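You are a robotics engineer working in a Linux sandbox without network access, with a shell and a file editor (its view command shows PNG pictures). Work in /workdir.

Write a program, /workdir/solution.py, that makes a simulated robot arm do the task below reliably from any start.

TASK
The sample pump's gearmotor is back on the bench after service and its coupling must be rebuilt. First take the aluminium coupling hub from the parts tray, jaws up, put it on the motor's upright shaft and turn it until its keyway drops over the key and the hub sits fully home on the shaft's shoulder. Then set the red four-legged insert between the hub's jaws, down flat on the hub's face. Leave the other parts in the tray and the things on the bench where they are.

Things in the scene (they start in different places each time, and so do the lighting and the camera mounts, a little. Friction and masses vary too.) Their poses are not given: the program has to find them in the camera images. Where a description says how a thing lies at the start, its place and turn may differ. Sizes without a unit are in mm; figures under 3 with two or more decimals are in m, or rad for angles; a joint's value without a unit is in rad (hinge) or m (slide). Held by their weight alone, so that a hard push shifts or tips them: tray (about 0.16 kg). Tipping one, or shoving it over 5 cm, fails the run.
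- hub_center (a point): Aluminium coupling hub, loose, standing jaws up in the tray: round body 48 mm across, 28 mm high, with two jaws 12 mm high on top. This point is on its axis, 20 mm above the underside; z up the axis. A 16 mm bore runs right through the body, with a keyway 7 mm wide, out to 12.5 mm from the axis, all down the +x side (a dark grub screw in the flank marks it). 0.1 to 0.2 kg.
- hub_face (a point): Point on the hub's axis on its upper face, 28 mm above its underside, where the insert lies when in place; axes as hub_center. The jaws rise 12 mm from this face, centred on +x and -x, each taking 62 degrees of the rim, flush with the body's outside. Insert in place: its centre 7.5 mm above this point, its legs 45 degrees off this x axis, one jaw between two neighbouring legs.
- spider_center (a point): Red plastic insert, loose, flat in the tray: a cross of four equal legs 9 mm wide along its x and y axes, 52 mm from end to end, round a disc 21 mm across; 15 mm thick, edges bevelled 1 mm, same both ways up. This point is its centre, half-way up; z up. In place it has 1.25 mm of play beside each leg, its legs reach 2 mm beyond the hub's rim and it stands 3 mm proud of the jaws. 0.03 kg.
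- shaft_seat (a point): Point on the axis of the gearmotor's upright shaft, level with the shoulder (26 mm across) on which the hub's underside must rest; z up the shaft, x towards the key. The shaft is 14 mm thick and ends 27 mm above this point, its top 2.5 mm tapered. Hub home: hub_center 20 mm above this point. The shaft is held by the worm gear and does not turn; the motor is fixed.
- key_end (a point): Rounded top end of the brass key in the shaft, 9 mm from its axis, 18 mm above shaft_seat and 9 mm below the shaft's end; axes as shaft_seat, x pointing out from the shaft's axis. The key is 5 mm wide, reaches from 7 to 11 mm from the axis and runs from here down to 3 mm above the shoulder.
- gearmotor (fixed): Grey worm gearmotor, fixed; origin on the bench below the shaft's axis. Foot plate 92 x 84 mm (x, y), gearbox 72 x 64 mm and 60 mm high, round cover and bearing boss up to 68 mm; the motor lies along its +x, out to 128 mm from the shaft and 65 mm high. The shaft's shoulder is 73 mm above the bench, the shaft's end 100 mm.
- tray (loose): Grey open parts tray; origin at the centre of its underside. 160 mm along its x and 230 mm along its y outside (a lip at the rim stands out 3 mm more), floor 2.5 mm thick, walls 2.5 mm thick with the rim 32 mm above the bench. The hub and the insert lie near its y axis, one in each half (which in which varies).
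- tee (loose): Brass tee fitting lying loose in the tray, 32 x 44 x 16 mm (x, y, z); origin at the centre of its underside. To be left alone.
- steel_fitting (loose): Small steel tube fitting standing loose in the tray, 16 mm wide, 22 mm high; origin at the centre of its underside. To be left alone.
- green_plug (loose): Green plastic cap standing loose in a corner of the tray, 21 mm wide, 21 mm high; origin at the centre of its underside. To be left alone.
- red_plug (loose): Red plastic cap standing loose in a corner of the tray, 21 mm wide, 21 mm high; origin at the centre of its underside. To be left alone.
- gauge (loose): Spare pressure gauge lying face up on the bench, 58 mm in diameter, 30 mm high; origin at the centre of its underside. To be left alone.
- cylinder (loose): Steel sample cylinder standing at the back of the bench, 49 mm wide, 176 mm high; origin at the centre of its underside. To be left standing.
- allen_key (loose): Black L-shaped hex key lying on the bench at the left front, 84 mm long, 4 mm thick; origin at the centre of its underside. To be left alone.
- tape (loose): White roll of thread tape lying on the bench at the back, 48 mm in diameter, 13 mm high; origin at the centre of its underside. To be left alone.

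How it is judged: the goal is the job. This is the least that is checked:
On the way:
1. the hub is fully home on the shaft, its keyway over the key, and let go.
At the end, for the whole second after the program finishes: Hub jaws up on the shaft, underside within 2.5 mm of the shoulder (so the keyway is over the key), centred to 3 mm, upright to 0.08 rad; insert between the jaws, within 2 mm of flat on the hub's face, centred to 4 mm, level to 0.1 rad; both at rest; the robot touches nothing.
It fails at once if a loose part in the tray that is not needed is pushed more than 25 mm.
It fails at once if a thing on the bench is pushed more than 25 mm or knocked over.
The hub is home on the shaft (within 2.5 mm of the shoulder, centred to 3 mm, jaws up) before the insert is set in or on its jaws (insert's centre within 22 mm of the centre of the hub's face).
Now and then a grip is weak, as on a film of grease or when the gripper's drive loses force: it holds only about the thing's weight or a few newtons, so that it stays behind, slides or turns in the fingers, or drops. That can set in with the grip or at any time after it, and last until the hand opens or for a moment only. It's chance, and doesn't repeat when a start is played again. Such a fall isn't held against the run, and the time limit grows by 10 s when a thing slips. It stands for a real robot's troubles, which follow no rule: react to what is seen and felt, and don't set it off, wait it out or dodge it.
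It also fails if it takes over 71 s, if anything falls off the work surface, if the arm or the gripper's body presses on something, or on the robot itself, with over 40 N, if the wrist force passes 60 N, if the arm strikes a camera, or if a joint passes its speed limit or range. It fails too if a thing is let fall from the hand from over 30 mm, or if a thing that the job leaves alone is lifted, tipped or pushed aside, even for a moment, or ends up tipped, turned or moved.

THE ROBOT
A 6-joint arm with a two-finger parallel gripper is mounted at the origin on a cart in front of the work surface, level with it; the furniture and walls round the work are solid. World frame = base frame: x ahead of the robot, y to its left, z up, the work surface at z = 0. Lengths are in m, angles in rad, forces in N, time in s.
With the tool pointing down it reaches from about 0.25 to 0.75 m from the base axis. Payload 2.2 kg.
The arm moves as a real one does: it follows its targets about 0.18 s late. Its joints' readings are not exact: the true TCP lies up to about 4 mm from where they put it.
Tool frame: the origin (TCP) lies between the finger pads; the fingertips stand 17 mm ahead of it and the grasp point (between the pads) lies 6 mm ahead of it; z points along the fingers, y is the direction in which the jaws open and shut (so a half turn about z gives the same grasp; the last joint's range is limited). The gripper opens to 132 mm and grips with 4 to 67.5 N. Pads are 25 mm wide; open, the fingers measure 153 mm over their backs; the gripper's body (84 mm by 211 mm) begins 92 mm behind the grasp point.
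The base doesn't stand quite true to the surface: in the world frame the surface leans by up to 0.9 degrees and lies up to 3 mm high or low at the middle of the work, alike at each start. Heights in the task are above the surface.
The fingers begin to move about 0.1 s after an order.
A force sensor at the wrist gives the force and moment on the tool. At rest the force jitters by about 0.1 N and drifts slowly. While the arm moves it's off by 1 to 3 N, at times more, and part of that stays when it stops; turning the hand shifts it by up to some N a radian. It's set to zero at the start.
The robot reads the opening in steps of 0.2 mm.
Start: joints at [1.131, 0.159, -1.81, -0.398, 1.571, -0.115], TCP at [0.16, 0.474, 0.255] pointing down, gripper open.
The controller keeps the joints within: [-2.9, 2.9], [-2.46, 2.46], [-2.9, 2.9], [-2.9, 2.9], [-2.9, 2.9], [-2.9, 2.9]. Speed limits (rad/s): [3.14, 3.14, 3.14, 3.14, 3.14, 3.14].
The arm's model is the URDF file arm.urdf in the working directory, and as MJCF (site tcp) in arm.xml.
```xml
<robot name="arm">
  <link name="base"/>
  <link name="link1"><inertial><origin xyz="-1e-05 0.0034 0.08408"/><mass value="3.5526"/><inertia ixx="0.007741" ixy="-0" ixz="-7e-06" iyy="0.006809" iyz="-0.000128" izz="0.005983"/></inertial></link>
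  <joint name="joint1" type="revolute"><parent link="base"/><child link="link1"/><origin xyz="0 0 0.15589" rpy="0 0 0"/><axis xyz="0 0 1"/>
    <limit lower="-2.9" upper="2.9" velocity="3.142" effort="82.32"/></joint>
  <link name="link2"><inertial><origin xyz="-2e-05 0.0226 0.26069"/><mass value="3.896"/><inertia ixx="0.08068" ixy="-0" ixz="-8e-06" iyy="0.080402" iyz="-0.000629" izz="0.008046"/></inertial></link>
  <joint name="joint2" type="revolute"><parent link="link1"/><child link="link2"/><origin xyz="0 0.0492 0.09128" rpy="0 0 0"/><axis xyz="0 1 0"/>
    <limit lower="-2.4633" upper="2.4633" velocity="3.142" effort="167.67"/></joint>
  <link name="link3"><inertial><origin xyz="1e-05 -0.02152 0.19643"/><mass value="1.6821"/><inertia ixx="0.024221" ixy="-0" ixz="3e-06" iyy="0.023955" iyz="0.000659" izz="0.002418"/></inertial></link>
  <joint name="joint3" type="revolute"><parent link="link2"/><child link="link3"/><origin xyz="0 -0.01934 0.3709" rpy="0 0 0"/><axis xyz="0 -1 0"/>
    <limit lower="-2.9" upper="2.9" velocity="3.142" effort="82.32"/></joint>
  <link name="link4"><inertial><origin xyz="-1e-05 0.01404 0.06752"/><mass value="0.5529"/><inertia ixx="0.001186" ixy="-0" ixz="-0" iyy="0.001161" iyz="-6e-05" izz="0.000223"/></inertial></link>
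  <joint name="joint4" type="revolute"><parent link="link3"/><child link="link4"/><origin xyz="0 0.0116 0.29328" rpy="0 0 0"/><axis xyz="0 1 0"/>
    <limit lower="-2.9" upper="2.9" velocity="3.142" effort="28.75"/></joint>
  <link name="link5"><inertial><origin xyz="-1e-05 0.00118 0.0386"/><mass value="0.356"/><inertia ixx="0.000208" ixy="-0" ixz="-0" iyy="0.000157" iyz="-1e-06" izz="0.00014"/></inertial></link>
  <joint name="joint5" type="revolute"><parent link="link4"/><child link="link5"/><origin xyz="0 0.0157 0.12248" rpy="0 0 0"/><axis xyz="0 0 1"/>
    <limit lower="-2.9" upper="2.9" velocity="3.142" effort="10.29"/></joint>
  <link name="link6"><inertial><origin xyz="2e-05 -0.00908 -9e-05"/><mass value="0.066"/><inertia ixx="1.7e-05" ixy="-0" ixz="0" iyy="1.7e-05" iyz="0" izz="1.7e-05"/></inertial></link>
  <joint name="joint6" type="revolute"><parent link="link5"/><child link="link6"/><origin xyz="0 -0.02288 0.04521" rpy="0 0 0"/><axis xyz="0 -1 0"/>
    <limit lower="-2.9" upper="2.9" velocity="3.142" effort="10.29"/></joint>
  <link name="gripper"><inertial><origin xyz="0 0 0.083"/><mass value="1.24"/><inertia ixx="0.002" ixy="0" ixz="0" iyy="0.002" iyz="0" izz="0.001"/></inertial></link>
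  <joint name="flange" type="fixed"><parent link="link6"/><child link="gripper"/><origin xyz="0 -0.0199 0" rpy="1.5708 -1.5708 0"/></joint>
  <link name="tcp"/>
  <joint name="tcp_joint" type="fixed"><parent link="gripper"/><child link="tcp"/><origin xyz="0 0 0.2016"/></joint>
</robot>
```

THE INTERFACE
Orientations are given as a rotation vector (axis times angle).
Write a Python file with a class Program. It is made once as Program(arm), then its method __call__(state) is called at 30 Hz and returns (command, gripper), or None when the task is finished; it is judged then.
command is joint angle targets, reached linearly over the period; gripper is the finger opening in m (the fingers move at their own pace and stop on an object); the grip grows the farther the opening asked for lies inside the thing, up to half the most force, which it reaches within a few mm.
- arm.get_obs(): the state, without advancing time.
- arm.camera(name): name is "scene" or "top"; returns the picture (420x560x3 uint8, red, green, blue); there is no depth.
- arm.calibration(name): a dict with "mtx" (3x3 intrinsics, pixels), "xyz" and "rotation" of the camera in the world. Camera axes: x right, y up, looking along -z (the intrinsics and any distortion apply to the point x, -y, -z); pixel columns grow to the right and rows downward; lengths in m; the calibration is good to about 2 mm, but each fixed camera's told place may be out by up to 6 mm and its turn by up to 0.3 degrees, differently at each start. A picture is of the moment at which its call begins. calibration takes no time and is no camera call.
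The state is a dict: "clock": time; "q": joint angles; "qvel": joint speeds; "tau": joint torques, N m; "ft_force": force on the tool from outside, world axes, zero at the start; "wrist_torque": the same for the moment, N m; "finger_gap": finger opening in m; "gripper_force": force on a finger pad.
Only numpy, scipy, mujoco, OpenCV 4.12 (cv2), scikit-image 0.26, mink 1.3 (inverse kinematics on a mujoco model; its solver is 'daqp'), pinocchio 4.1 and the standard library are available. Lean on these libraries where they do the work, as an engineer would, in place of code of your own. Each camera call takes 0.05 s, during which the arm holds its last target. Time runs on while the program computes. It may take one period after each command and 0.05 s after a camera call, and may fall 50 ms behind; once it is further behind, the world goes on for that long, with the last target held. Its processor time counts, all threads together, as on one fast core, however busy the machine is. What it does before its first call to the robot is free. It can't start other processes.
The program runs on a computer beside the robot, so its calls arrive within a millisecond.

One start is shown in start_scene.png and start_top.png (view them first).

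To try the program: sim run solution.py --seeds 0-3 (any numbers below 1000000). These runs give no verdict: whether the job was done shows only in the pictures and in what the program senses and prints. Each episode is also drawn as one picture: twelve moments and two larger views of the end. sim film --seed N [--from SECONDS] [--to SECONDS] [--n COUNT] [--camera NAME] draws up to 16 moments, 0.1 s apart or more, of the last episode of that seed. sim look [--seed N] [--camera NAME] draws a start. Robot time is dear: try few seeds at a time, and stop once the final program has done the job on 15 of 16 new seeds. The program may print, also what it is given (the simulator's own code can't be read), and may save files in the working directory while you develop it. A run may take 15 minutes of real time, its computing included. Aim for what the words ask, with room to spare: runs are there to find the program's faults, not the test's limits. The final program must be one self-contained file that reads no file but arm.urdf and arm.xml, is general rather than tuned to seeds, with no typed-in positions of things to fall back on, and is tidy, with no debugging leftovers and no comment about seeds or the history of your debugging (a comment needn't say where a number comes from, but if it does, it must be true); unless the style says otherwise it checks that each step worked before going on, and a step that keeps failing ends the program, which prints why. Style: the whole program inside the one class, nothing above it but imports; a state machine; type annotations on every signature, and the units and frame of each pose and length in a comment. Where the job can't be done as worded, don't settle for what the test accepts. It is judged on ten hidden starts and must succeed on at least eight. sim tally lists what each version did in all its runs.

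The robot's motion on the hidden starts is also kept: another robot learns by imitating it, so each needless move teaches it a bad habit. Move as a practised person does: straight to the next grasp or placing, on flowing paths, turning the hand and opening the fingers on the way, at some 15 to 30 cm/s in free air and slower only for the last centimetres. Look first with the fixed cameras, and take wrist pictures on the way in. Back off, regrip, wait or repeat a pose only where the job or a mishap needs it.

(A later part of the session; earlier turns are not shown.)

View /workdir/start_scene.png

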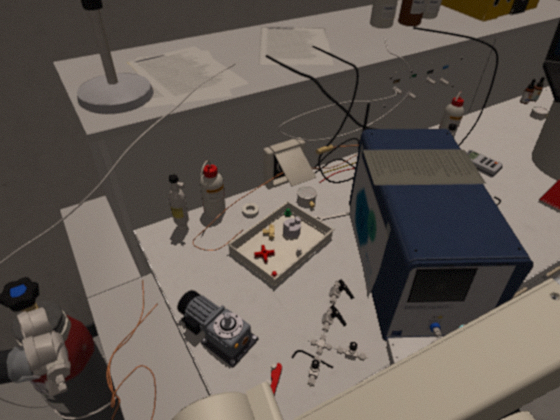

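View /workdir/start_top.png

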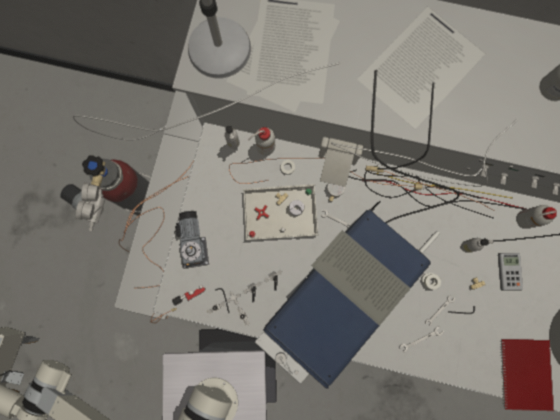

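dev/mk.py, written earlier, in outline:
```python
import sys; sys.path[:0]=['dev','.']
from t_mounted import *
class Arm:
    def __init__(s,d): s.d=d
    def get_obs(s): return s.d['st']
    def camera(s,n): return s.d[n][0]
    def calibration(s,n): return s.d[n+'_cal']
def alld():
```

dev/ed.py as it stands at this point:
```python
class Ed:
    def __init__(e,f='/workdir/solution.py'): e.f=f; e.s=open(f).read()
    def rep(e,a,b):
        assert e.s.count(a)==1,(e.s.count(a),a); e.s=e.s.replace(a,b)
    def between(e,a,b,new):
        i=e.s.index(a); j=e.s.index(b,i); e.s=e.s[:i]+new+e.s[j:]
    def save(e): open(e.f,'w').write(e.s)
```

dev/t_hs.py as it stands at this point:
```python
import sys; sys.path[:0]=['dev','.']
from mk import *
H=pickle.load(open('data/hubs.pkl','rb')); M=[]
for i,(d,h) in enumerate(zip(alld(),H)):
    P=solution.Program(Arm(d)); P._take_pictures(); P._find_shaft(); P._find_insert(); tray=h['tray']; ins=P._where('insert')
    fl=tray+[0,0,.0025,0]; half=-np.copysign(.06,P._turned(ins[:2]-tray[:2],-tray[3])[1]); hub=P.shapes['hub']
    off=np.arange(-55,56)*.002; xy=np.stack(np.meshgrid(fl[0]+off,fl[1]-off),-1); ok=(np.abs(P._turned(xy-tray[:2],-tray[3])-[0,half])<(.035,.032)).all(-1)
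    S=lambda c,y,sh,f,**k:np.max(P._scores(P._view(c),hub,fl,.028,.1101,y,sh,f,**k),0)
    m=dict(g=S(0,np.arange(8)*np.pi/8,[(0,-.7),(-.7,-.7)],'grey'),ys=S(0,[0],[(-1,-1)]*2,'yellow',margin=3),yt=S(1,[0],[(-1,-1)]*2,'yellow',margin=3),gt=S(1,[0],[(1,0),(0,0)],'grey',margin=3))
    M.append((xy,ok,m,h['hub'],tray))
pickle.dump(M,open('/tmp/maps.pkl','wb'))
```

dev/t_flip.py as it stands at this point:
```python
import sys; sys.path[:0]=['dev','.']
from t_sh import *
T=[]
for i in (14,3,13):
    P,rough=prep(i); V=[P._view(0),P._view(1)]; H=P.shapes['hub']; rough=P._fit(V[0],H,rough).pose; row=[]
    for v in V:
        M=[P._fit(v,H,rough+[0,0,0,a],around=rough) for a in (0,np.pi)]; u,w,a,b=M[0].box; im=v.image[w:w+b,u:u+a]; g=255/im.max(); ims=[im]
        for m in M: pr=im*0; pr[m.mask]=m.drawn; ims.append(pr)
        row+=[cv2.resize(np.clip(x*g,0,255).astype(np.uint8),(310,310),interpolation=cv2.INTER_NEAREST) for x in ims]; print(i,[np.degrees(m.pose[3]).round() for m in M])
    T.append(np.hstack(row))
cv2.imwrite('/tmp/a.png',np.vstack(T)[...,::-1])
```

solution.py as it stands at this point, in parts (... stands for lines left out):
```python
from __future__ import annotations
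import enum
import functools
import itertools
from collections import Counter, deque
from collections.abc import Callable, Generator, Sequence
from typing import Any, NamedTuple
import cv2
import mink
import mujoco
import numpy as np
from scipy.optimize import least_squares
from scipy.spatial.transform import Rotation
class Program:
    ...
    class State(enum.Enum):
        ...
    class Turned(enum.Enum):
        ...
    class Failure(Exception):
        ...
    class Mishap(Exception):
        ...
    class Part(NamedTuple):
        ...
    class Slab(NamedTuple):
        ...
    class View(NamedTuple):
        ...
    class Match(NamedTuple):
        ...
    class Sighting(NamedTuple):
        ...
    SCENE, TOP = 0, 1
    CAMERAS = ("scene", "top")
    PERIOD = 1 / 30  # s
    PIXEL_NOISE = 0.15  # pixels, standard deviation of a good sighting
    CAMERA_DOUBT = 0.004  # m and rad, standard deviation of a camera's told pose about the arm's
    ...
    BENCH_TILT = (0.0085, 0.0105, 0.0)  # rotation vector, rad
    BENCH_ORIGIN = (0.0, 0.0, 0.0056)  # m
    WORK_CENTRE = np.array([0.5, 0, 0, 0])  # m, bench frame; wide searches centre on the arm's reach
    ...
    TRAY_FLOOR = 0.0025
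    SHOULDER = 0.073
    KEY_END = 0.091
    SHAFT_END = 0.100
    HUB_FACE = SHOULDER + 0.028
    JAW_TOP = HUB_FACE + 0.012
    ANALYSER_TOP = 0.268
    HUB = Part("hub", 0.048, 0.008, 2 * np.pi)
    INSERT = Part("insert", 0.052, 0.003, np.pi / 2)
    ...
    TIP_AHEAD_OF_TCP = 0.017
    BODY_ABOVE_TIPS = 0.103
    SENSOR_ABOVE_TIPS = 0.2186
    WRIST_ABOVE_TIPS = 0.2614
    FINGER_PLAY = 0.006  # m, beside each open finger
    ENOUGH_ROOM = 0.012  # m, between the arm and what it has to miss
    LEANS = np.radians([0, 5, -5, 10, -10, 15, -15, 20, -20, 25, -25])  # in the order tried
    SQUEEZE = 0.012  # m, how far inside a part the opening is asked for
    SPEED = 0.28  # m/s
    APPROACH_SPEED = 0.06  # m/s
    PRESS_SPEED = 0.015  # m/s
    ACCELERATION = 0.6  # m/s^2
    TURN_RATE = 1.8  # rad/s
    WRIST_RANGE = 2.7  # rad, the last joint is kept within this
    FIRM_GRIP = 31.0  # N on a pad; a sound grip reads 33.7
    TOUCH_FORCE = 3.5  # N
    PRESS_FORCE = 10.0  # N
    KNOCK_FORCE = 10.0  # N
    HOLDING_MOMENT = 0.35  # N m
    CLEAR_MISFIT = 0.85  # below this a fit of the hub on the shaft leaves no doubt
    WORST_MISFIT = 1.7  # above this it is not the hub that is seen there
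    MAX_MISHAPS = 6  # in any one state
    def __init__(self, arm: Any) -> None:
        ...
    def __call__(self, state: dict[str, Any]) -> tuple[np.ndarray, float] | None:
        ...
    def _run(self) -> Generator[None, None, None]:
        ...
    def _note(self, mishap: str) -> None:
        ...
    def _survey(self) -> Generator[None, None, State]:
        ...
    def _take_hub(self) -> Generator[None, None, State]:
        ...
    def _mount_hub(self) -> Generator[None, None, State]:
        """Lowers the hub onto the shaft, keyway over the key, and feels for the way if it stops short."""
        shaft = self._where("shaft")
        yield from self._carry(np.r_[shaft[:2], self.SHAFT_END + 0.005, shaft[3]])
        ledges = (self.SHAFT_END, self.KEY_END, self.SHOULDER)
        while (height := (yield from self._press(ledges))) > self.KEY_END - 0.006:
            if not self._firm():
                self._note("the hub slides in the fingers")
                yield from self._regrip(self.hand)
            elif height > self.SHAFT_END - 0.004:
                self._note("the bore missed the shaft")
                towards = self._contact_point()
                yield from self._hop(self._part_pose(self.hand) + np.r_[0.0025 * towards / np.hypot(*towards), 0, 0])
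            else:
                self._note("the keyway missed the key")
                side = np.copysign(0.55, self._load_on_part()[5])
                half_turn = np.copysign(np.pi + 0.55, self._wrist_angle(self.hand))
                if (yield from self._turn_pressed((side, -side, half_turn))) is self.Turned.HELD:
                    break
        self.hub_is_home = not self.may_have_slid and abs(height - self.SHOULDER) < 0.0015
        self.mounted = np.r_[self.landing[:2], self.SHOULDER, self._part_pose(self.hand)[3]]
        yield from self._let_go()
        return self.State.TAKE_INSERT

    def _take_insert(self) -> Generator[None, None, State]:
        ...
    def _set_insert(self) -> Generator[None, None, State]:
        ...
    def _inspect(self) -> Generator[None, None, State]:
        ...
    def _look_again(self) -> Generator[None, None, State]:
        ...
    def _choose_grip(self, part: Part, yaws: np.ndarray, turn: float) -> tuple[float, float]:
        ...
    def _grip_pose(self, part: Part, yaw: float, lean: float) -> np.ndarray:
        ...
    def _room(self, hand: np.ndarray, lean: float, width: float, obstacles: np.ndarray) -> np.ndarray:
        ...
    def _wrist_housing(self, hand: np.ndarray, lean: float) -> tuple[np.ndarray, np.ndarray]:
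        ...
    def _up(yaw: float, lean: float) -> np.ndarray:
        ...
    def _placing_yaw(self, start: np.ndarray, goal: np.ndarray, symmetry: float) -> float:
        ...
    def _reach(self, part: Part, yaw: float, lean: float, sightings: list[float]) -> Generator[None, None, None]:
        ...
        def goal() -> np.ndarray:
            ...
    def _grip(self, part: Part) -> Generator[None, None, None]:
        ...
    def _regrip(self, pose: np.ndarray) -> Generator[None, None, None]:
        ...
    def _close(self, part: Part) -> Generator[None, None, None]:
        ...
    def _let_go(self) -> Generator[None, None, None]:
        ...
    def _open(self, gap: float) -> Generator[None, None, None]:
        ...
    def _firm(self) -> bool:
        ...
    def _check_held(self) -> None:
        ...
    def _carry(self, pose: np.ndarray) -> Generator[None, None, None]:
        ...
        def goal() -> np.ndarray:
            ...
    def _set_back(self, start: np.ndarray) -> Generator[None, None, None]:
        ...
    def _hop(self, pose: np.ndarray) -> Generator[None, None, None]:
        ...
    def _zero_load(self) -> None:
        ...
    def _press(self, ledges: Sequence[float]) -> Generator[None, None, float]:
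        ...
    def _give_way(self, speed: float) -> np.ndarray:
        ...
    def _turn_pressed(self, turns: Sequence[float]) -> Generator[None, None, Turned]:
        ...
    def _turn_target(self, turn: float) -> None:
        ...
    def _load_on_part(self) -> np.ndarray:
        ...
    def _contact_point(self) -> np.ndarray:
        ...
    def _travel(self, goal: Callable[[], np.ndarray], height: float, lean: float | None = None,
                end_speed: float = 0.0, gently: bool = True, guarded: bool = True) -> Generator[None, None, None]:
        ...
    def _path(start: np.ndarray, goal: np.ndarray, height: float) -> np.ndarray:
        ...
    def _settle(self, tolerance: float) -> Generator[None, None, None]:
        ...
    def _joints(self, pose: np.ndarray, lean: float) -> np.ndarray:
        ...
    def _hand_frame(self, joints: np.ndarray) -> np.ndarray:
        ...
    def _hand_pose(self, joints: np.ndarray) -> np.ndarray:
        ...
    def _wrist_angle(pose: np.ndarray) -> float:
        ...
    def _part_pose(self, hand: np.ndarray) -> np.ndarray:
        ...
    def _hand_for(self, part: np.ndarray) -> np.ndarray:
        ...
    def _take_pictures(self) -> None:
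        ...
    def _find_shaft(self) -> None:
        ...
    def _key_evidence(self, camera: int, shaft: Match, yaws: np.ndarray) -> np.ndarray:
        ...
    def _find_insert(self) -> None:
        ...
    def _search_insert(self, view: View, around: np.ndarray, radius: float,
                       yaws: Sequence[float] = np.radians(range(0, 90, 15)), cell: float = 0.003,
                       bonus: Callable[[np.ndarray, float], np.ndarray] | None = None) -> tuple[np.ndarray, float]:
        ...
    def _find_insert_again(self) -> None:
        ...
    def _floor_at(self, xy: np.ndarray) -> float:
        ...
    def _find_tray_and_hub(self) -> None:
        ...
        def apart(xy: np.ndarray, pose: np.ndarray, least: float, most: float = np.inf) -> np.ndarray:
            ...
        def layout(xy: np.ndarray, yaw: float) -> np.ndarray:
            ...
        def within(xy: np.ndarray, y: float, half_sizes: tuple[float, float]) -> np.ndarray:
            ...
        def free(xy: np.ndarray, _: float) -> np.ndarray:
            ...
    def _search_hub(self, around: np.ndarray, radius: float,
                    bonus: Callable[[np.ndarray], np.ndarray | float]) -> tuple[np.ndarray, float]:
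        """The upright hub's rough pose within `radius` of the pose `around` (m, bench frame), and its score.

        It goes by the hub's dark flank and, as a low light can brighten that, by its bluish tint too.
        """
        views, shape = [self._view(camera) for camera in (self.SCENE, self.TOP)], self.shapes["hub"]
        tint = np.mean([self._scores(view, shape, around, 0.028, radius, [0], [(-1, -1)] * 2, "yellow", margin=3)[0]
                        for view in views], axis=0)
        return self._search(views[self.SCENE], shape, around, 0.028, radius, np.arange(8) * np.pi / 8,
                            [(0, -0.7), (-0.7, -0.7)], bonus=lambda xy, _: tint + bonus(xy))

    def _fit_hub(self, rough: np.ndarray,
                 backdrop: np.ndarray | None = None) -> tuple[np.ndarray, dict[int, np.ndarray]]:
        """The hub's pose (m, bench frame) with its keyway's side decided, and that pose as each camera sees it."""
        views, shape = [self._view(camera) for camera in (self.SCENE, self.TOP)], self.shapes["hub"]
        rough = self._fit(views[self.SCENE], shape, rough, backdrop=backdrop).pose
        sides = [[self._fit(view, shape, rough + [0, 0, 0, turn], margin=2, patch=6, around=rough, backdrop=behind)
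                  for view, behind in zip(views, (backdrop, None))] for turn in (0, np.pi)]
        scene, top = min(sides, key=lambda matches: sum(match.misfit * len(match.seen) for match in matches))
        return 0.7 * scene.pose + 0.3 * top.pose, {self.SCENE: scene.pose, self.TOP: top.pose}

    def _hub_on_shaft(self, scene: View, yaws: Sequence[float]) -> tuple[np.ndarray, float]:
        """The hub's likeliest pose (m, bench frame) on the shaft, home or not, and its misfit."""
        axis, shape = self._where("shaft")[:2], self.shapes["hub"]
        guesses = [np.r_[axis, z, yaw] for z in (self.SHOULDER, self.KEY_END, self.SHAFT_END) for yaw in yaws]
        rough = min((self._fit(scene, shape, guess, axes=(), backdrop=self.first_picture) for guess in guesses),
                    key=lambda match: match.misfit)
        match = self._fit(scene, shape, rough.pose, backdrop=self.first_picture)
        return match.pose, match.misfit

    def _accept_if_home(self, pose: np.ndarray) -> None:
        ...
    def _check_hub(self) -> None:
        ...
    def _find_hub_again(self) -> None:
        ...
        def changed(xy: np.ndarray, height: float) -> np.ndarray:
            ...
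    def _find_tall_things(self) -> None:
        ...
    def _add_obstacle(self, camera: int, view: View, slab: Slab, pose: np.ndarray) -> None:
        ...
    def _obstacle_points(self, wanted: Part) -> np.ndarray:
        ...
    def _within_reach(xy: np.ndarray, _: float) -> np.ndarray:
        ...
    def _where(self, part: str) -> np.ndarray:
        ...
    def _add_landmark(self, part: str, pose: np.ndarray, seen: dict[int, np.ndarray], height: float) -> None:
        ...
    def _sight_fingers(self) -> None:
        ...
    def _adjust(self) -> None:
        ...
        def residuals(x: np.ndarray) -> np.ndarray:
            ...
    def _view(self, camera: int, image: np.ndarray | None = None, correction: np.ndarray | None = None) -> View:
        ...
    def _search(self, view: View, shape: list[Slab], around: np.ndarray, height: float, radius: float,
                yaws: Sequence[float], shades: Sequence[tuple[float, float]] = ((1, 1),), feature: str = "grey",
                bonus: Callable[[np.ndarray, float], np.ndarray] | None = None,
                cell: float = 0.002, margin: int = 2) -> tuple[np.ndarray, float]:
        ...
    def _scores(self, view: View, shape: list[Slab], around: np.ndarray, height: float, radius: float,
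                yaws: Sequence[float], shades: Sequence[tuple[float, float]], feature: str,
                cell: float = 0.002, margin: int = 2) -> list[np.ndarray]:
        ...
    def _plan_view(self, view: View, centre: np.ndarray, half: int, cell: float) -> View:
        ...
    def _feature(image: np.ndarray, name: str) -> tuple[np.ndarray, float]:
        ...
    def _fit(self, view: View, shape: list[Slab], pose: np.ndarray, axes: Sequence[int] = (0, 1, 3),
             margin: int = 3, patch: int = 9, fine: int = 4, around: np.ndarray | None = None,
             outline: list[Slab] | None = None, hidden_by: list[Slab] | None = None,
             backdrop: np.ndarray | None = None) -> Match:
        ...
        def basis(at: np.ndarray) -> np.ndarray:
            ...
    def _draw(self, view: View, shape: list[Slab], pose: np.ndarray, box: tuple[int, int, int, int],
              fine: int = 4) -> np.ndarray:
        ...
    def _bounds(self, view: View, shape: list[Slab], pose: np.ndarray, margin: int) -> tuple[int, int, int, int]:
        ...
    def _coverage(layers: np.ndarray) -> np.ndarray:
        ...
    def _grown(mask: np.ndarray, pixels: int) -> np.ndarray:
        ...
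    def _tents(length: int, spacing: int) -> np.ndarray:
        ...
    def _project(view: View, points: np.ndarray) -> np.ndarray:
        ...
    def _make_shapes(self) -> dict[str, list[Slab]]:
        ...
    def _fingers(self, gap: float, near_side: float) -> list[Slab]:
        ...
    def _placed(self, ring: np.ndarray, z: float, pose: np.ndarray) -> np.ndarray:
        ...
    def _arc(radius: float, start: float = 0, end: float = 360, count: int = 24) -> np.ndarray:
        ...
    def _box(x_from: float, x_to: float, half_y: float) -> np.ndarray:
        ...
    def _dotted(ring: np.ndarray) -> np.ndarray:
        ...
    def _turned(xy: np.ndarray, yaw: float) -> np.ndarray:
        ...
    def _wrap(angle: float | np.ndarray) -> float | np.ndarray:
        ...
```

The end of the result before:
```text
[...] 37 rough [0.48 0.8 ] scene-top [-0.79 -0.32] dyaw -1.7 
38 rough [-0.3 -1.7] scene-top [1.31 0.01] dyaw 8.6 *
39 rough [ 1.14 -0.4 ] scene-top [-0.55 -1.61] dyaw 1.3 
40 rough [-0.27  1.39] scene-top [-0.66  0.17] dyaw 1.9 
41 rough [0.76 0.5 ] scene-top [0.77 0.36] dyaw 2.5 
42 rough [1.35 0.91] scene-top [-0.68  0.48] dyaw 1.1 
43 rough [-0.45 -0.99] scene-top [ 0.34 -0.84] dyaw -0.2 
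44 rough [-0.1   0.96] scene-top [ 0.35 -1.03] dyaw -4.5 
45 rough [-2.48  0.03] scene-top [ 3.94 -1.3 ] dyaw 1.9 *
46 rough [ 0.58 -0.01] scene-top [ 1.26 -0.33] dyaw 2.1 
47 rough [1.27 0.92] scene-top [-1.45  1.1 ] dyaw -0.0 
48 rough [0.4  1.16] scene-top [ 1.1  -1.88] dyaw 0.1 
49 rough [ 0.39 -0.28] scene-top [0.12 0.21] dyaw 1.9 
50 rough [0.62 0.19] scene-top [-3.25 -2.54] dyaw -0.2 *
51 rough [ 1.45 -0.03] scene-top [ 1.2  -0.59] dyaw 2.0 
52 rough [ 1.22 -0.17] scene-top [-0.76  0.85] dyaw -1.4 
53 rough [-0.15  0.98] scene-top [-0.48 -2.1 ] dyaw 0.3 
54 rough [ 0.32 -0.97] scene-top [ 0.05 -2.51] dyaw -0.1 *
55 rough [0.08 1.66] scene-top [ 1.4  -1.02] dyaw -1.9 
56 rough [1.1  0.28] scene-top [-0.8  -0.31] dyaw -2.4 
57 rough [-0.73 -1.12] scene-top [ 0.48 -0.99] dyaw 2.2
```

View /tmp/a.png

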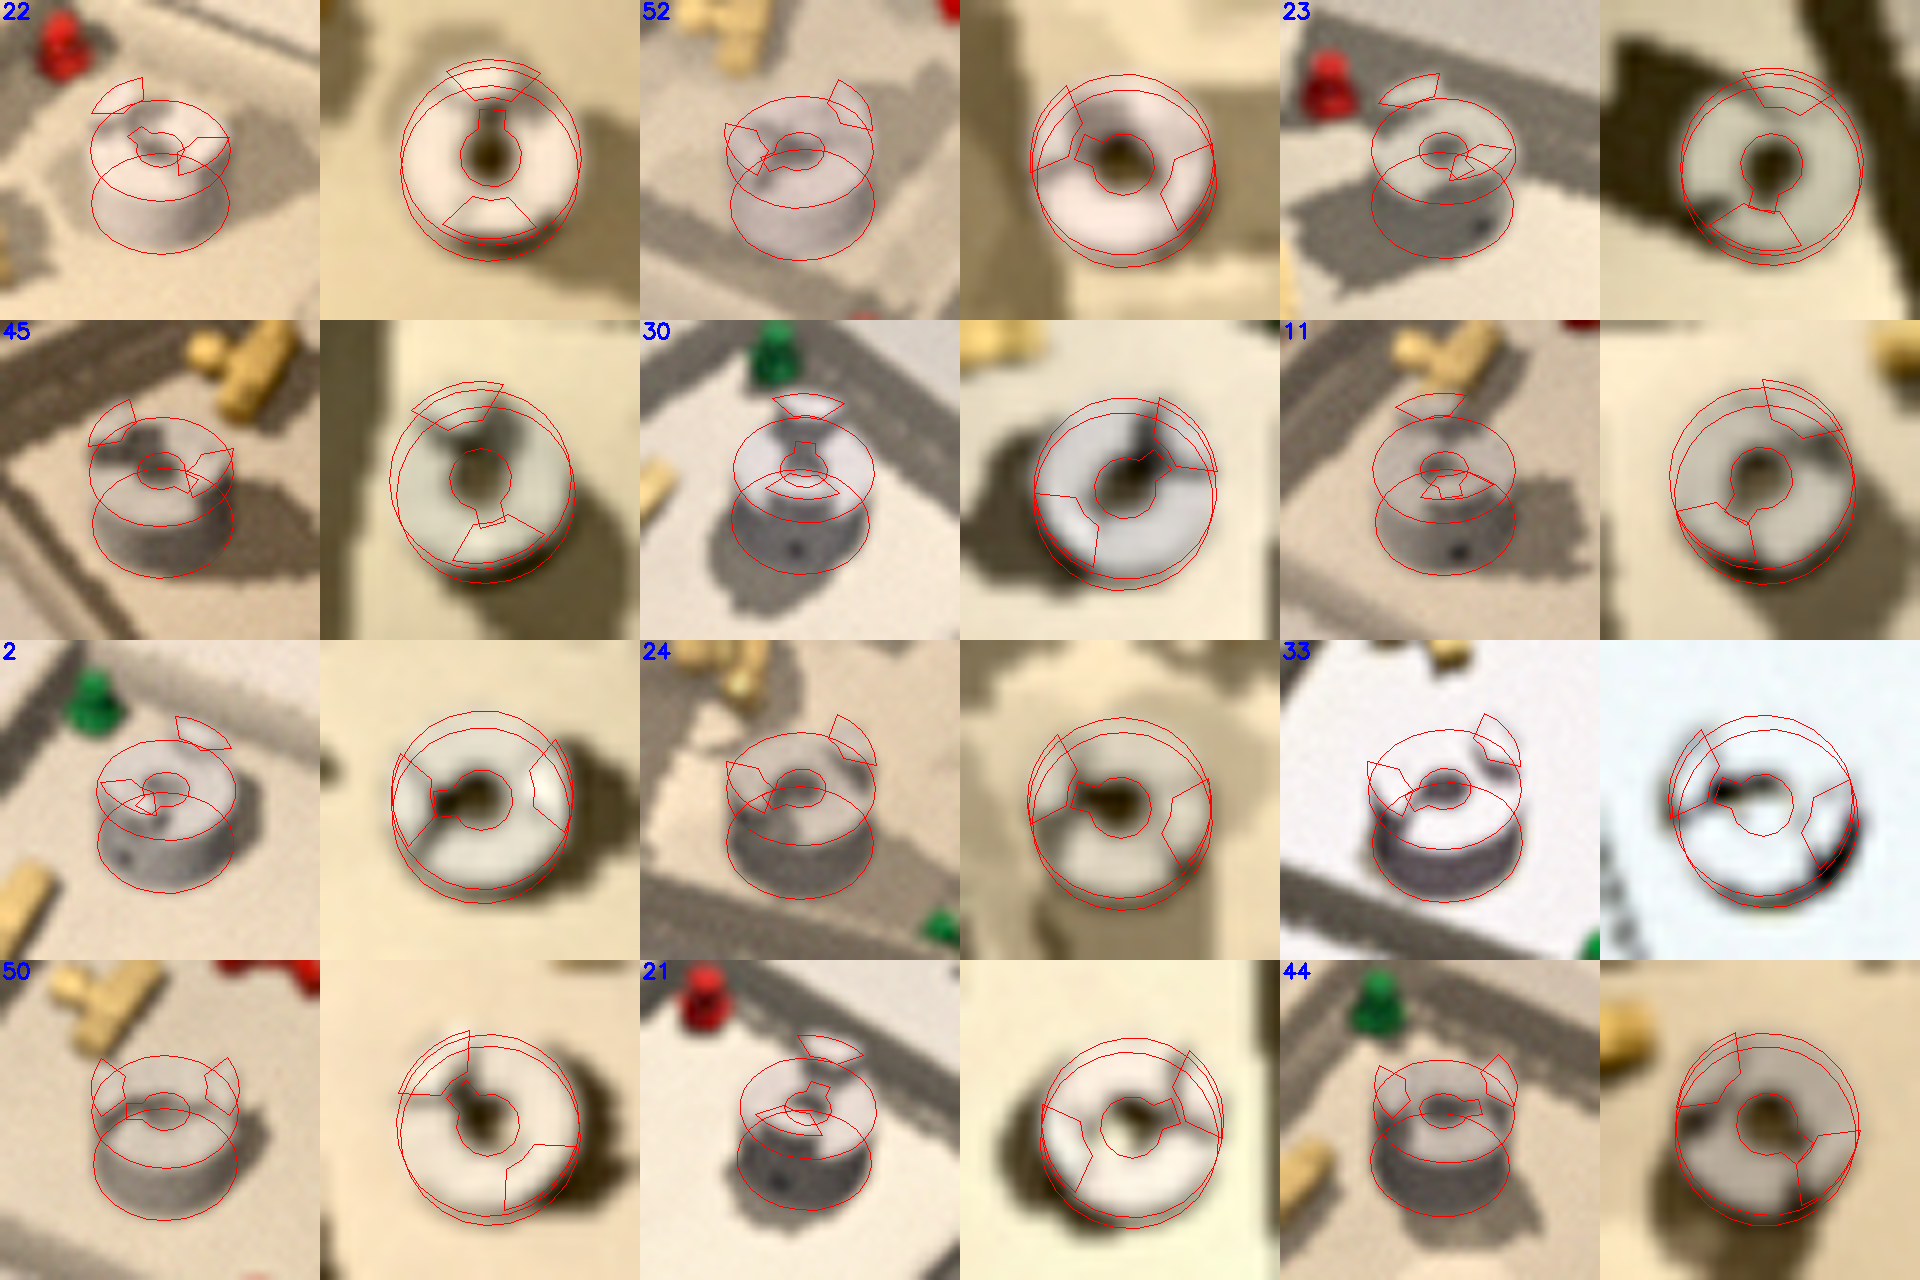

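```bash
cd /workdir && cat > dev/t_fl2.py <<'EOF'
import sys; sys.path[:0]=['dev','.']
from mk import *
H=pickle.load(open('data/hubs.pkl','rb')); rows=[]; T=[]
def samp(P,v,pose,xy,z):
    xy=np.asarray(xy,float); pts=P._placed(xy.reshape(-1,2),0,pose); pts[:,2]+=np.broadcast_to(z,xy.shape[:-1]).ravel()/1000
    return cv2.remap(v.image,P._project(v,pts).astype(np.float32)[None],None,cv2.INTER_CUBIC)[0].reshape(*xy.shape[:-1],3)
for i,(d,h) in enumerate(zip(alld(),H)):
    P=solution.Program(Arm(d)); P._take_pictures(); P.corrections=h['c0']; V=[P._view(0),P._view(1)]
    p0=P._fit(V[0],P.shapes['hub'],h['rough']).pose; p1=P._fit(V[1],P.shapes['hub'],p0,axes=(0,1)).pose
    e=P._turned(V[0].eye[:2]-p0[:2],-p0[3])
    if e[0]<0: p0[3]+=np.pi; p1[3]+=np.pi; e=-e     # +x = the jaw nearer the camera
    phi=np.degrees(np.arctan2(e[1],e[0])); cur=np.cos(h['hub'][3]-p0[3])>0
    az=np.radians(np.arange(-10,11,2.5)); z=np.arange(4,26,2.)
    xy=np.broadcast_to(24*np.c_[np.cos(az),np.sin(az)],(len(z),len(az),2)); I=np.log(samp(P,V[0],p0,xy,z[:,None]).sum(-1))
    screw=(np.minimum(I[1:3].mean(0),I[-3:-1].mean(0))-I[4:7].min(0)).max()
    F=[]
    for v,p in zip(V,(p0,p1)):
        face=np.median(samp(P,v,p,[(x,y) for x in(-5,0,5) for y in(-19,-15,15,19)],28),0)
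        F+= [np.abs(np.log(samp(P,v,p,[(s*10.3,y) for y in(-1,0,1)],28).mean(0)/face)).mean() for s in(1,-1)]
    a=np.radians(np.arange(0,360,10)); u=np.c_[np.cos(a),np.sin(a)]; L=np.log(samp(P,V[1],p1,31*u,0).sum(-1)); sh=-(L-L.mean())@u/18
    rows.append((i,phi,cur,screw,*F,*sh,p0[3]))
    g=np.arange(-26,26.1,.4); G=np.stack(np.meshgrid(g,-g),-1); ims=[samp(P,v,p,G,28) for v,p in zip(V,(p0,p1))]
    ims=[np.clip((x-x.min())/(x.max()-x.min())*255,0,255).astype(np.uint8) for x in ims]; im=np.ascontiguousarray(np.hstack(ims)); cv2.putText(im,'%d %s s%.2f'%(i,'+-'[not cur],screw),(2,12),0,.45,(255,0,0),1); T.append(im)
rows=np.array(rows); o=np.argsort(abs(rows[:,1])); np.save('/tmp/fl.npy',rows)
for r in rows[o]: print('%2d phi %4.0f cur %d screw %5.2f | scene %.2f %.2f top %.2f %.2f | shadow %5.2f %5.2f'%tuple(r[:10]))
T=[T[k] for k in o]; T+=[T[0]*0]*(-len(T)%7); cv2.imwrite('/tmp/a.png',np.vstack([np.hstack(T[i:i+7]) for i in range(0,len(T),7)])[...,::-1])
EOF
OMP_NUM_THREADS=1 python dev/t_fl2.py
```

View /tmp/a.png

```text
30 phi   -0 cur 0 screw  0.47 | scene 0.08 0.87 top 0.25 0.61 | shadow  0.22 -0.16
20 phi    2 cur 1 screw  0.20 | scene 0.04 0.21 top 0.37 0.18 | shadow -0.02 -0.02
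43 phi    6 cur 0 screw  0.02 | scene 0.01 0.83 top 0.13 0.51 | shadow  0.01  0.06
32 phi   -8 cur 0 screw  0.35 | scene 0.06 0.49 top 0.44 0.35 | shadow  0.10 -0.10
 9 phi  -10 cur 1 screw  0.60 | scene 0.04 0.25 top 0.16 0.39 | shadow  0.04  0.04
11 phi  -11 cur 1 screw  0.52 | scene 0.02 0.22 top 0.27 0.32 | shadow  0.04  0.24
26 phi  -13 cur 1 screw  0.05 | scene 0.01 0.47 top 0.24 0.39 | shadow -0.11 -0.02
37 phi   16 cur 0 screw  0.01 | scene 0.01 0.42 top 0.19 0.40 | shadow -0.07  0.01
41 phi  -17 cur 0 screw  0.01 | scene 0.05 0.58 top 0.17 0.54 | shadow -0.06 -0.00
53 phi  -18 cur 1 screw  0.45 | scene 0.02 0.23 top 0.18 0.38 | shadow  0.05 -0.01
21 phi   19 cur 0 screw  0.49 | scene 0.03 0.51 top 0.18 0.39 | shadow  0.18 -0.04
 4 phi  -20 cur 0 screw  0.05 | scene 0.01 0.56 top 0.05 0.55 | shadow -0.02 -0.00
28 phi   21 cur 0 screw  0.05 | scene 0.04 0.73 top 0.15 0.30 | shadow  0.00 -0.01
36 phi  -25 cur 0 screw  0.00 | scene 0.05 0.81 top 0.09 0.55 | shadow -0.01  0.00
47 phi  -27 cur 1 screw  0.31 | scene 0.02 0.11 top 0.33 0.24 | shadow -0.06 -0.08
10 phi  -27 cur 1 screw  0.25 | scene 0.07 0.08 top 0.28 0.15 | shadow -0.00 -0.05
49 phi  -28 cur 0 screw  0.05 | scene 0.03 0.95 top 0.04 0.69 | shadow  0.14  0.02
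23 phi  -34 cur 1 screw  0.55 | scene 0.08 0.05 top 0.37 0.13 | shadow -0.21 -0.09
54 phi  -38 cur 0 screw  0.04 | scene 0.08 0.83 top 0.03 0.56 | shadow -0.03  0.01
 3 phi   38 cur 0 screw  0.03 | scene 0.00 0.42 top 0.41 0.39 | shadow -0.12 -0.01
25 phi   39 cur 1 screw  0.53 | scene 0.03 0.22 top 0.45 0.20 | shadow  0.01  0.03
 2 phi   40 cur 1 screw  0.40 | scene 0.03 0.04 top 0.78 0.05 | shadow -0.29  0.01
 5 phi  -40 cur 1 screw  0.61 | scene 0.12 0.12 top 0.25 0.20 | shadow -0.04 -0.02
31 phi   41 cur 0 screw  0.08 | scene 0.01 0.89 top 0.13 0.69 | shadow  0.12  0.08
29 phi  -43 cur 0 screw  0.02 | scene 0.14 0.79 top 0.05 0.79 | shadow  0.10 -0.04
22 phi  -45 cur 0 screw  0.05 | scene 0.24 0.41 top 0.16 0.64 | shadow -0.01  0.16
 8 phi  -46 cur 0 screw  0.02 | scene 0.04 0.54 top 0.18 0.35 | shadow -0.04  0.00
56 phi   49 cur 0 screw  0.41 | scene 0.25 0.52 top 0.39 0.34 | shadow  0.14  0.00
45 phi  -50 cur 1 screw -0.00 | scene 0.03 0.70 top 0.04 0.71 | shadow  0.20  0.10
27 phi  -51 cur 0 screw  0.11 | scene 0.16 0.76 top 0.04 0.72 | shadow  0.01 -0.10
15 phi  -55 cur 1 screw  0.32 | scene 0.41 0.14 top 0.15 0.15 | shadow -0.03 -0.05
48 phi   55 cur 1 screw  0.09 | scene 0.41 0.21 top 0.54 0.15 | shadow  0.06 -0.08
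39 phi  -60 cur 0 screw  0.06 | scene 0.39 0.47 top 0.12 0.54 | shadow -0.07  0.04
24 phi   61 cur 1 screw  0.23 | scene 0.71 0.11 top 0.59 0.16 | shadow -0.03  0.13
33 phi   66 cur 1 screw  0.18 | scene 0.49 0.10 top 0.46 0.10 | shadow  0.03 -0.01
52 phi   67 cur 1 screw  0.02 | scene 0.50 0.29 top 0.37 0.35 | shadow  0.04  0.04
 1 phi  -68 cur 0 screw  0.04 | scene 0.34 0.70 top 0.04 0.67 | shadow -0.01 -0.05
42 phi   69 cur 0 screw  0.01 | scene 0.25 0.65 top 0.15 0.37 | shadow  0.06 -0.02
57 phi  -70 cur 0 screw  0.24 | scene 0.47 0.50 top 0.12 0.57 | shadow  0.22  0.04
14 phi  -73 cur 1 screw  0.05 | scene 0.49 0.44 top 0.30 0.31 | shadow -0.15 -0.02
19 phi   73 cur 1 screw  0.08 | scene 0.66 0.20 top 0.47 0.21 | shadow  0.02 -0.01
 0 phi  -75 cur 1 screw  0.09 | scene 0.75 0.08 top 0.20 0.20 | shadow -0.02  0.00
 6 phi   77 cur 0 screw  0.03 | scene 0.21 0.60 top 0.19 0.09 | shadow  0.01  0.01
13 phi  -77 cur 0 screw  0.05 | scene 0.26 0.56 top 0.20 0.57 | shadow  0.02 -0.01
44 phi   78 cur 0 screw  0.03 | scene 0.29 0.54 top 0.21 0.27 | shadow -0.05  0.23
 7 phi   81 cur 1 screw -0.08 | scene 0.77 0.13 top 0.71 0.08 | shadow  0.01 -0.00
38 phi   81 cur 1 screw  0.07 | scene 0.95 0.14 top 0.74 0.07 | shadow -0.03 -0.04
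34 phi  -82 cur 1 screw  0.08 | scene 0.63 0.16 top 0.25 0.13 | shadow  0.01 -0.02
16 phi   84 cur 0 screw  0.06 | scene 0.20 0.76 top 0.24 0.46 | shadow  0.01  0.02
18 phi   85 cur 0 screw  0.07 | scene 0.18 0.45 top 0.24 0.14 | shadow  0.01 -0.02
35 phi   85 cur 0 screw  0.04 | scene 0.16 0.53 top 0.26 0.15 | shadow  0.00 -0.07
40 phi   86 cur 0 screw  0.03 | scene 0.18 0.47 top 0.30 0.27 | shadow  0.01 -0.00
51 phi  -86 cur 1 screw  0.02 | scene 0.63 0.14 top 0.31 0.15 | shadow -0.04  0.07
12 phi  -87 cur 0 screw  0.07 | scene 0.11 0.73 top 0.09 0.46 | shadow -0.04 -0.01
55 phi  -88 cur 1 screw -0.01 | scene 0.52 0.21 top 0.29 0.26 | shadow  0.00 -0.01
46 phi   88 cur 1 screw  0.04 | scene 0.53 0.17 top 0.63 0.11 | shadow  0.03  0.00
17 phi  -88 cur 1 screw -0.11 | scene 0.51 0.13 top 0.09 0.22 | shadow  0.01 -0.02
50 phi  -90 cur 0 screw  0.05 | scene 0.39 0.53 top 0.13 0.70 | shadow  0.19  0.22
```

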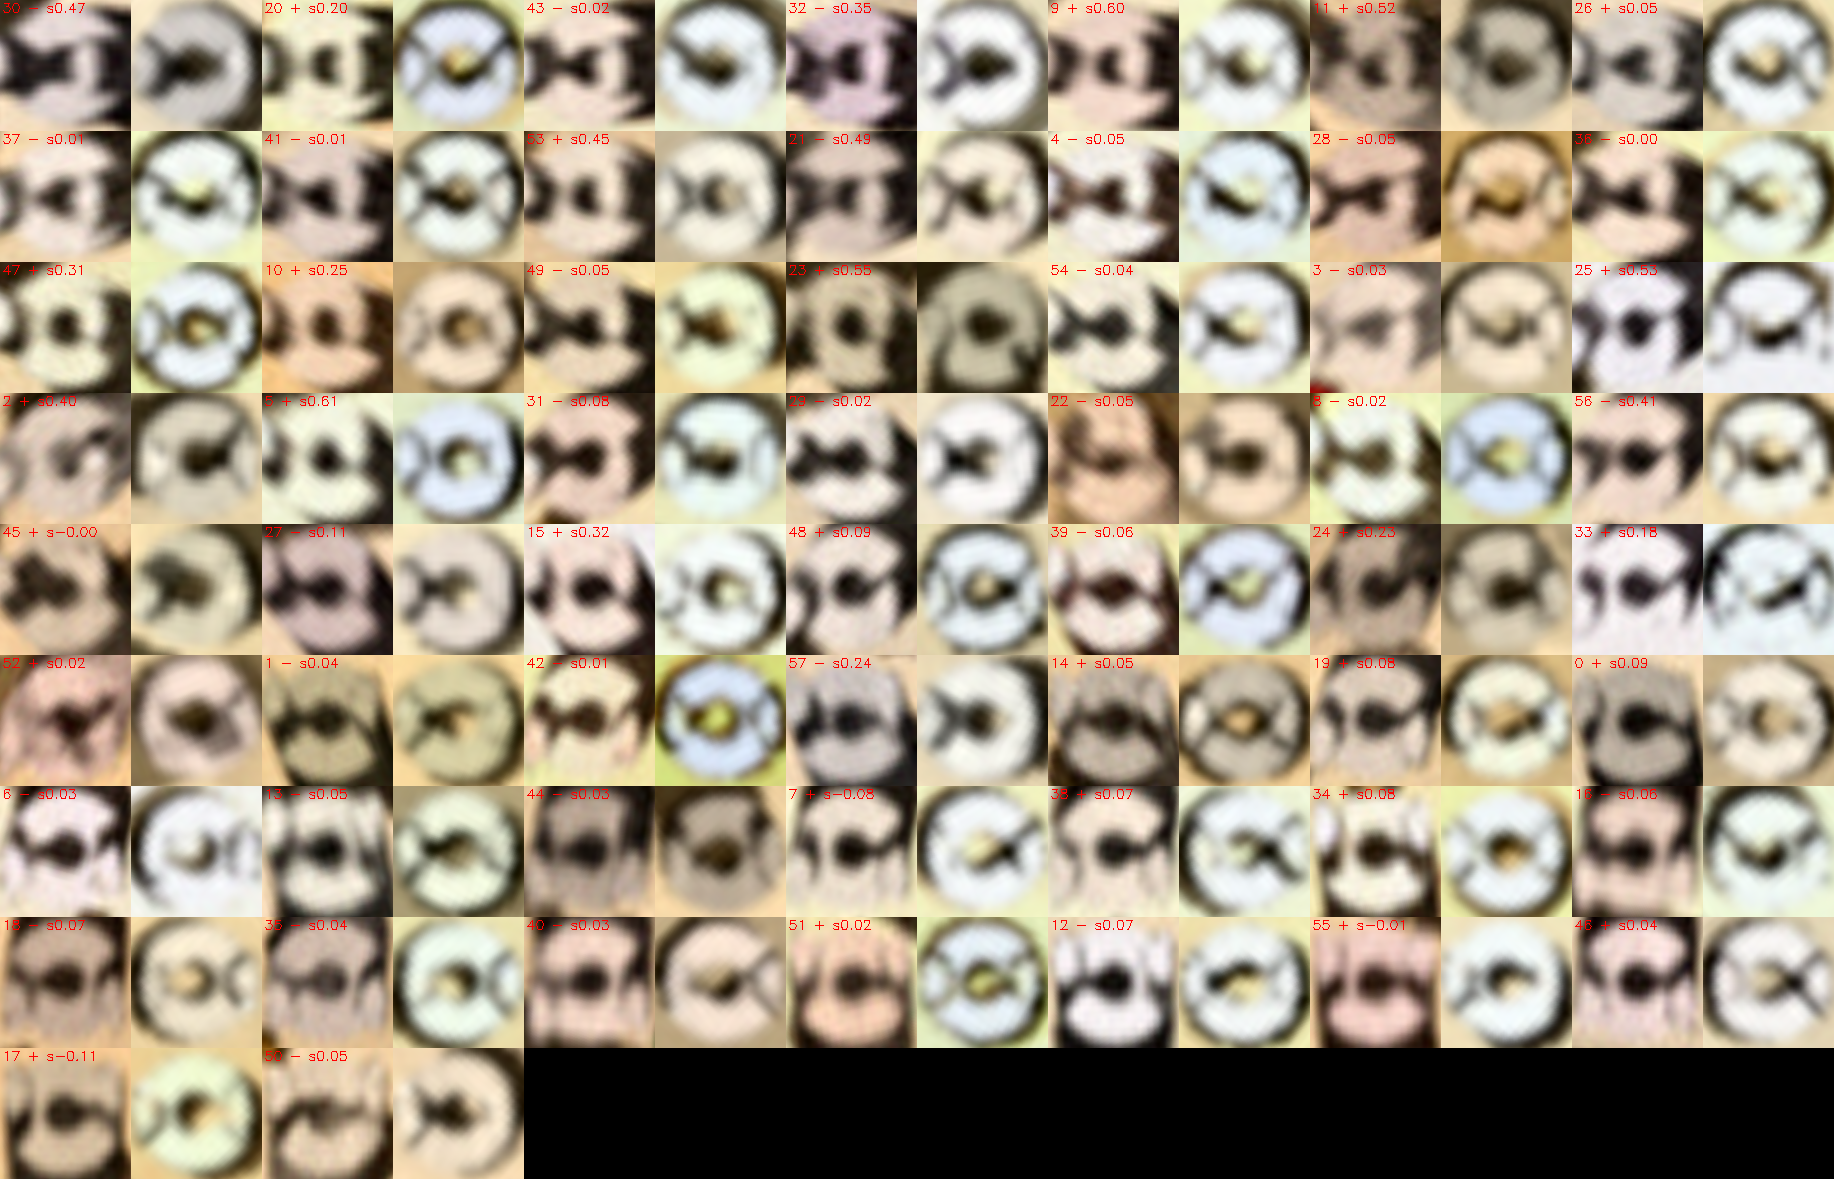

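```bash
cd /workdir && cat > /tmp/e.py <<'EOF'
import sys; sys.path.insert(0,'dev')
from ed import Ed
e=Ed()
e.between("        views, shape = [self._view(camera) for camera in (self.SCENE, self.TOP)], self.shapes[\"hub\"]\n        rough = self._fit(","    def _hub_on_shaft(",'''        scene, top, shape = self._view(self.SCENE), self._view(self.TOP), self.shapes["hub"]
        pose = self._fit(scene, shape, rough, backdrop=backdrop).pose
        pose[3] = self._keyway_yaw(scene, top, pose)
        seen = {self.SCENE: self._fit(scene, shape, pose, backdrop=backdrop).pose,
                self.TOP: self._fit(top, shape, pose).pose}
        return 0.7 * seen[self.SCENE] + 0.3 * seen[self.TOP], seen

    def _keyway_yaw(self, scene: View, top: View, hub: np.ndarray) -> float:
        """The yaw (rad) of the jaw that has the keyway, for a hub at the pose `hub` (m, bench frame) or half a turn on.

        It weighs the signs for the jaw nearer the scene camera: the grub screw on the flank below
        it, a dark notch in front of it and none in front of the far jaw. A jaw's shadow can pass
        for a notch; that happens on the lit side, opposite to the hub's shadow on the floor.
        """
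        to_eye = self._turned(scene.eye[:2] - hub[:2], -hub[3])
        near = hub + [0, 0, 0, np.pi * (to_eye[0] < 0)]
        facing = abs(to_eye[0]) / np.hypot(*to_eye)

        def brightness(view: View, points: np.ndarray, z: float) -> np.ndarray:
            """Logarithmic, at `points` and the height `z`; mm, hub's frame with x towards the near jaw."""
            pixels = np.float32([self._project(view, self._placed(points, z, near))])
            return np.log(np.maximum(cv2.remap(view.image, pixels, None, cv2.INTER_CUBIC)[0].sum(1), 1))

        flank = np.array([brightness(scene, self._arc(24, -10, 10, 9), z) for z in (6, 8, 12, 14, 16, 20, 22)])
        screw = (np.minimum(flank[:2].mean(0), flank[-2:].mean(0)) - flank[2:5].min(0)).max()
        face = np.median(brightness(scene, np.array(list(itertools.product((-5, 0, 5), (-19, -15, 15, 19)))), 28))
        near_notch, far_notch = face - brightness(scene, np.array([(10.3, 0), (-10.3, 0)]), 28)
        ring = self._arc(31)
        shadow = -np.clip(2 * np.mean(brightness(top, ring, 0) * ring[:, 0] / 31), -0.25, 0.25)
        unhidden = np.clip((0.7 - facing) / 0.2, 0, 1)  # the near jaw hides its notch when it faces the camera
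        evidence = 3 * facing * (screw - 0.14) + unhidden * (near_notch - 0.35) - (far_notch - 0.35) + shadow
        return near[3] if evidence > 0 else near[3] - np.pi

''')
# search on the key
e.between("        ledges = (self.SHAFT_END, self.KEY_END, self.SHOULDER)","        self.hub_is_home = not",'''        ledges = (self.SHAFT_END, self.KEY_END, self.SHOULDER)
        outcome = None
        while (height := (yield from self._press(ledges))) > self.KEY_END - 0.006:
            if not self._firm():
                self._note("the hub slides in the fingers")
                yield from self._regrip(self.hand)
            elif height > self.SHAFT_END - 0.004:
                self._note("the bore missed the shaft")
                towards = self._contact_point()
                yield from self._hop(self._part_pose(self.hand) + np.r_[0.0025 * towards / np.hypot(*towards), 0, 0])
            elif outcome is self.Turned.HELD:
                break  # it will neither turn nor sink, so it may be home, having slid down in the fingers
            else:
                self._note("the keyway missed the key")  # most likely it lies under the other jaw
                way = np.copysign(1.0, self._wrist_angle(self.hand))
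                outcome = yield from self._turn_pressed((way * (np.pi + 0.5), -way * 0.5))
''')
e.save()
EOF
python /tmp/e.py; awk 'length>120{print FILENAME": "FNR": "length}' solution.py
cat > dev/t_fl3.py <<'EOF'
import sys; sys.path[:0]=['dev','.']
from mk import *
import re
src=open('solution.py').read().replace("        return near[3] if evidence","        self.evid=evidence\n        return near[3] if evidence"); ns={}; sys.modules['s2']=type(sys)('s2'); exec(compile(src,'s2','exec'),sys.modules['s2'].__dict__); Prog=sys.modules['s2'].Program
H=pickle.load(open('data/hubs.pkl','rb')); F=np.load('/tmp/fl.npy'); near_true={30,20,32,9,11,53,21,47,10,23,25,2,5,56,15,48,24,33,52,57,19,0,7,38,34,51,55,46,17}
ev=[];E={}
for i,(d,h) in enumerate(zip(alld(),H)):
    P=Prog(Arm(d)); P._take_pictures(); P.corrections=h['c0']; pose,seen=P._fit_hub(h['rough'].copy()); ev.append(P.evid*(1 if i in near_true else -1))
    for k,kw in dict(a={},b=dict(margin=2,patch=6),c=dict(patch=14),d=dict(margin=2,patch=9),e=dict(margin=2,patch=14)).items():
        q=[P._fit(P._view(c),P.shapes['hub'],pose+[.0005,-.0005,0,.05*(1-2*c)],**kw).pose for c in(0,1)]; E.setdefault(k,[]).append((q[0]-q[1])*[1e3,1e3,0,57.3])
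ev=np.array(ev); o=np.argsort(ev)[:10]; print(o,ev[o])
for k,v in E.items(): v=np.array(v); print(k,'mean',v.mean(0),'sd',v.std(0),'max',np.abs(v).max(0))
EOF
OMP_NUM_THREADS=1 python dev/t_fl3.py
```

```text
[50 52 48 14 39 22 18 20 55 40] [0.04 0.12 0.15 0.2  0.26 0.27 0.28 0.28 0.32 0.32]
a mean [ 0.08 -0.6   0.   -0.02] sd [1.16 0.99 0.   2.39] max [4.45 3.83 0.   7.66]
b mean [ 0.09 -0.54  0.   -0.18] sd [1.02 0.95 0.   2.34] max [3.9  3.37 0.   5.36]
c mean [ 0.09 -0.6   0.    0.46] sd [1.05 1.01 0.   2.72] max [3.86 3.49 0.   8.48]
d mean [ 0.01 -0.58  0.   -0.03] sd [1.14 0.96 0.   2.32] max [4.24 3.58 0.   8.74]
e mean [ 0.13 -0.54  0.   -0.38] sd [1.04 0.95 0.   2.26] max [3.52 3.68 0.   5.71]
```

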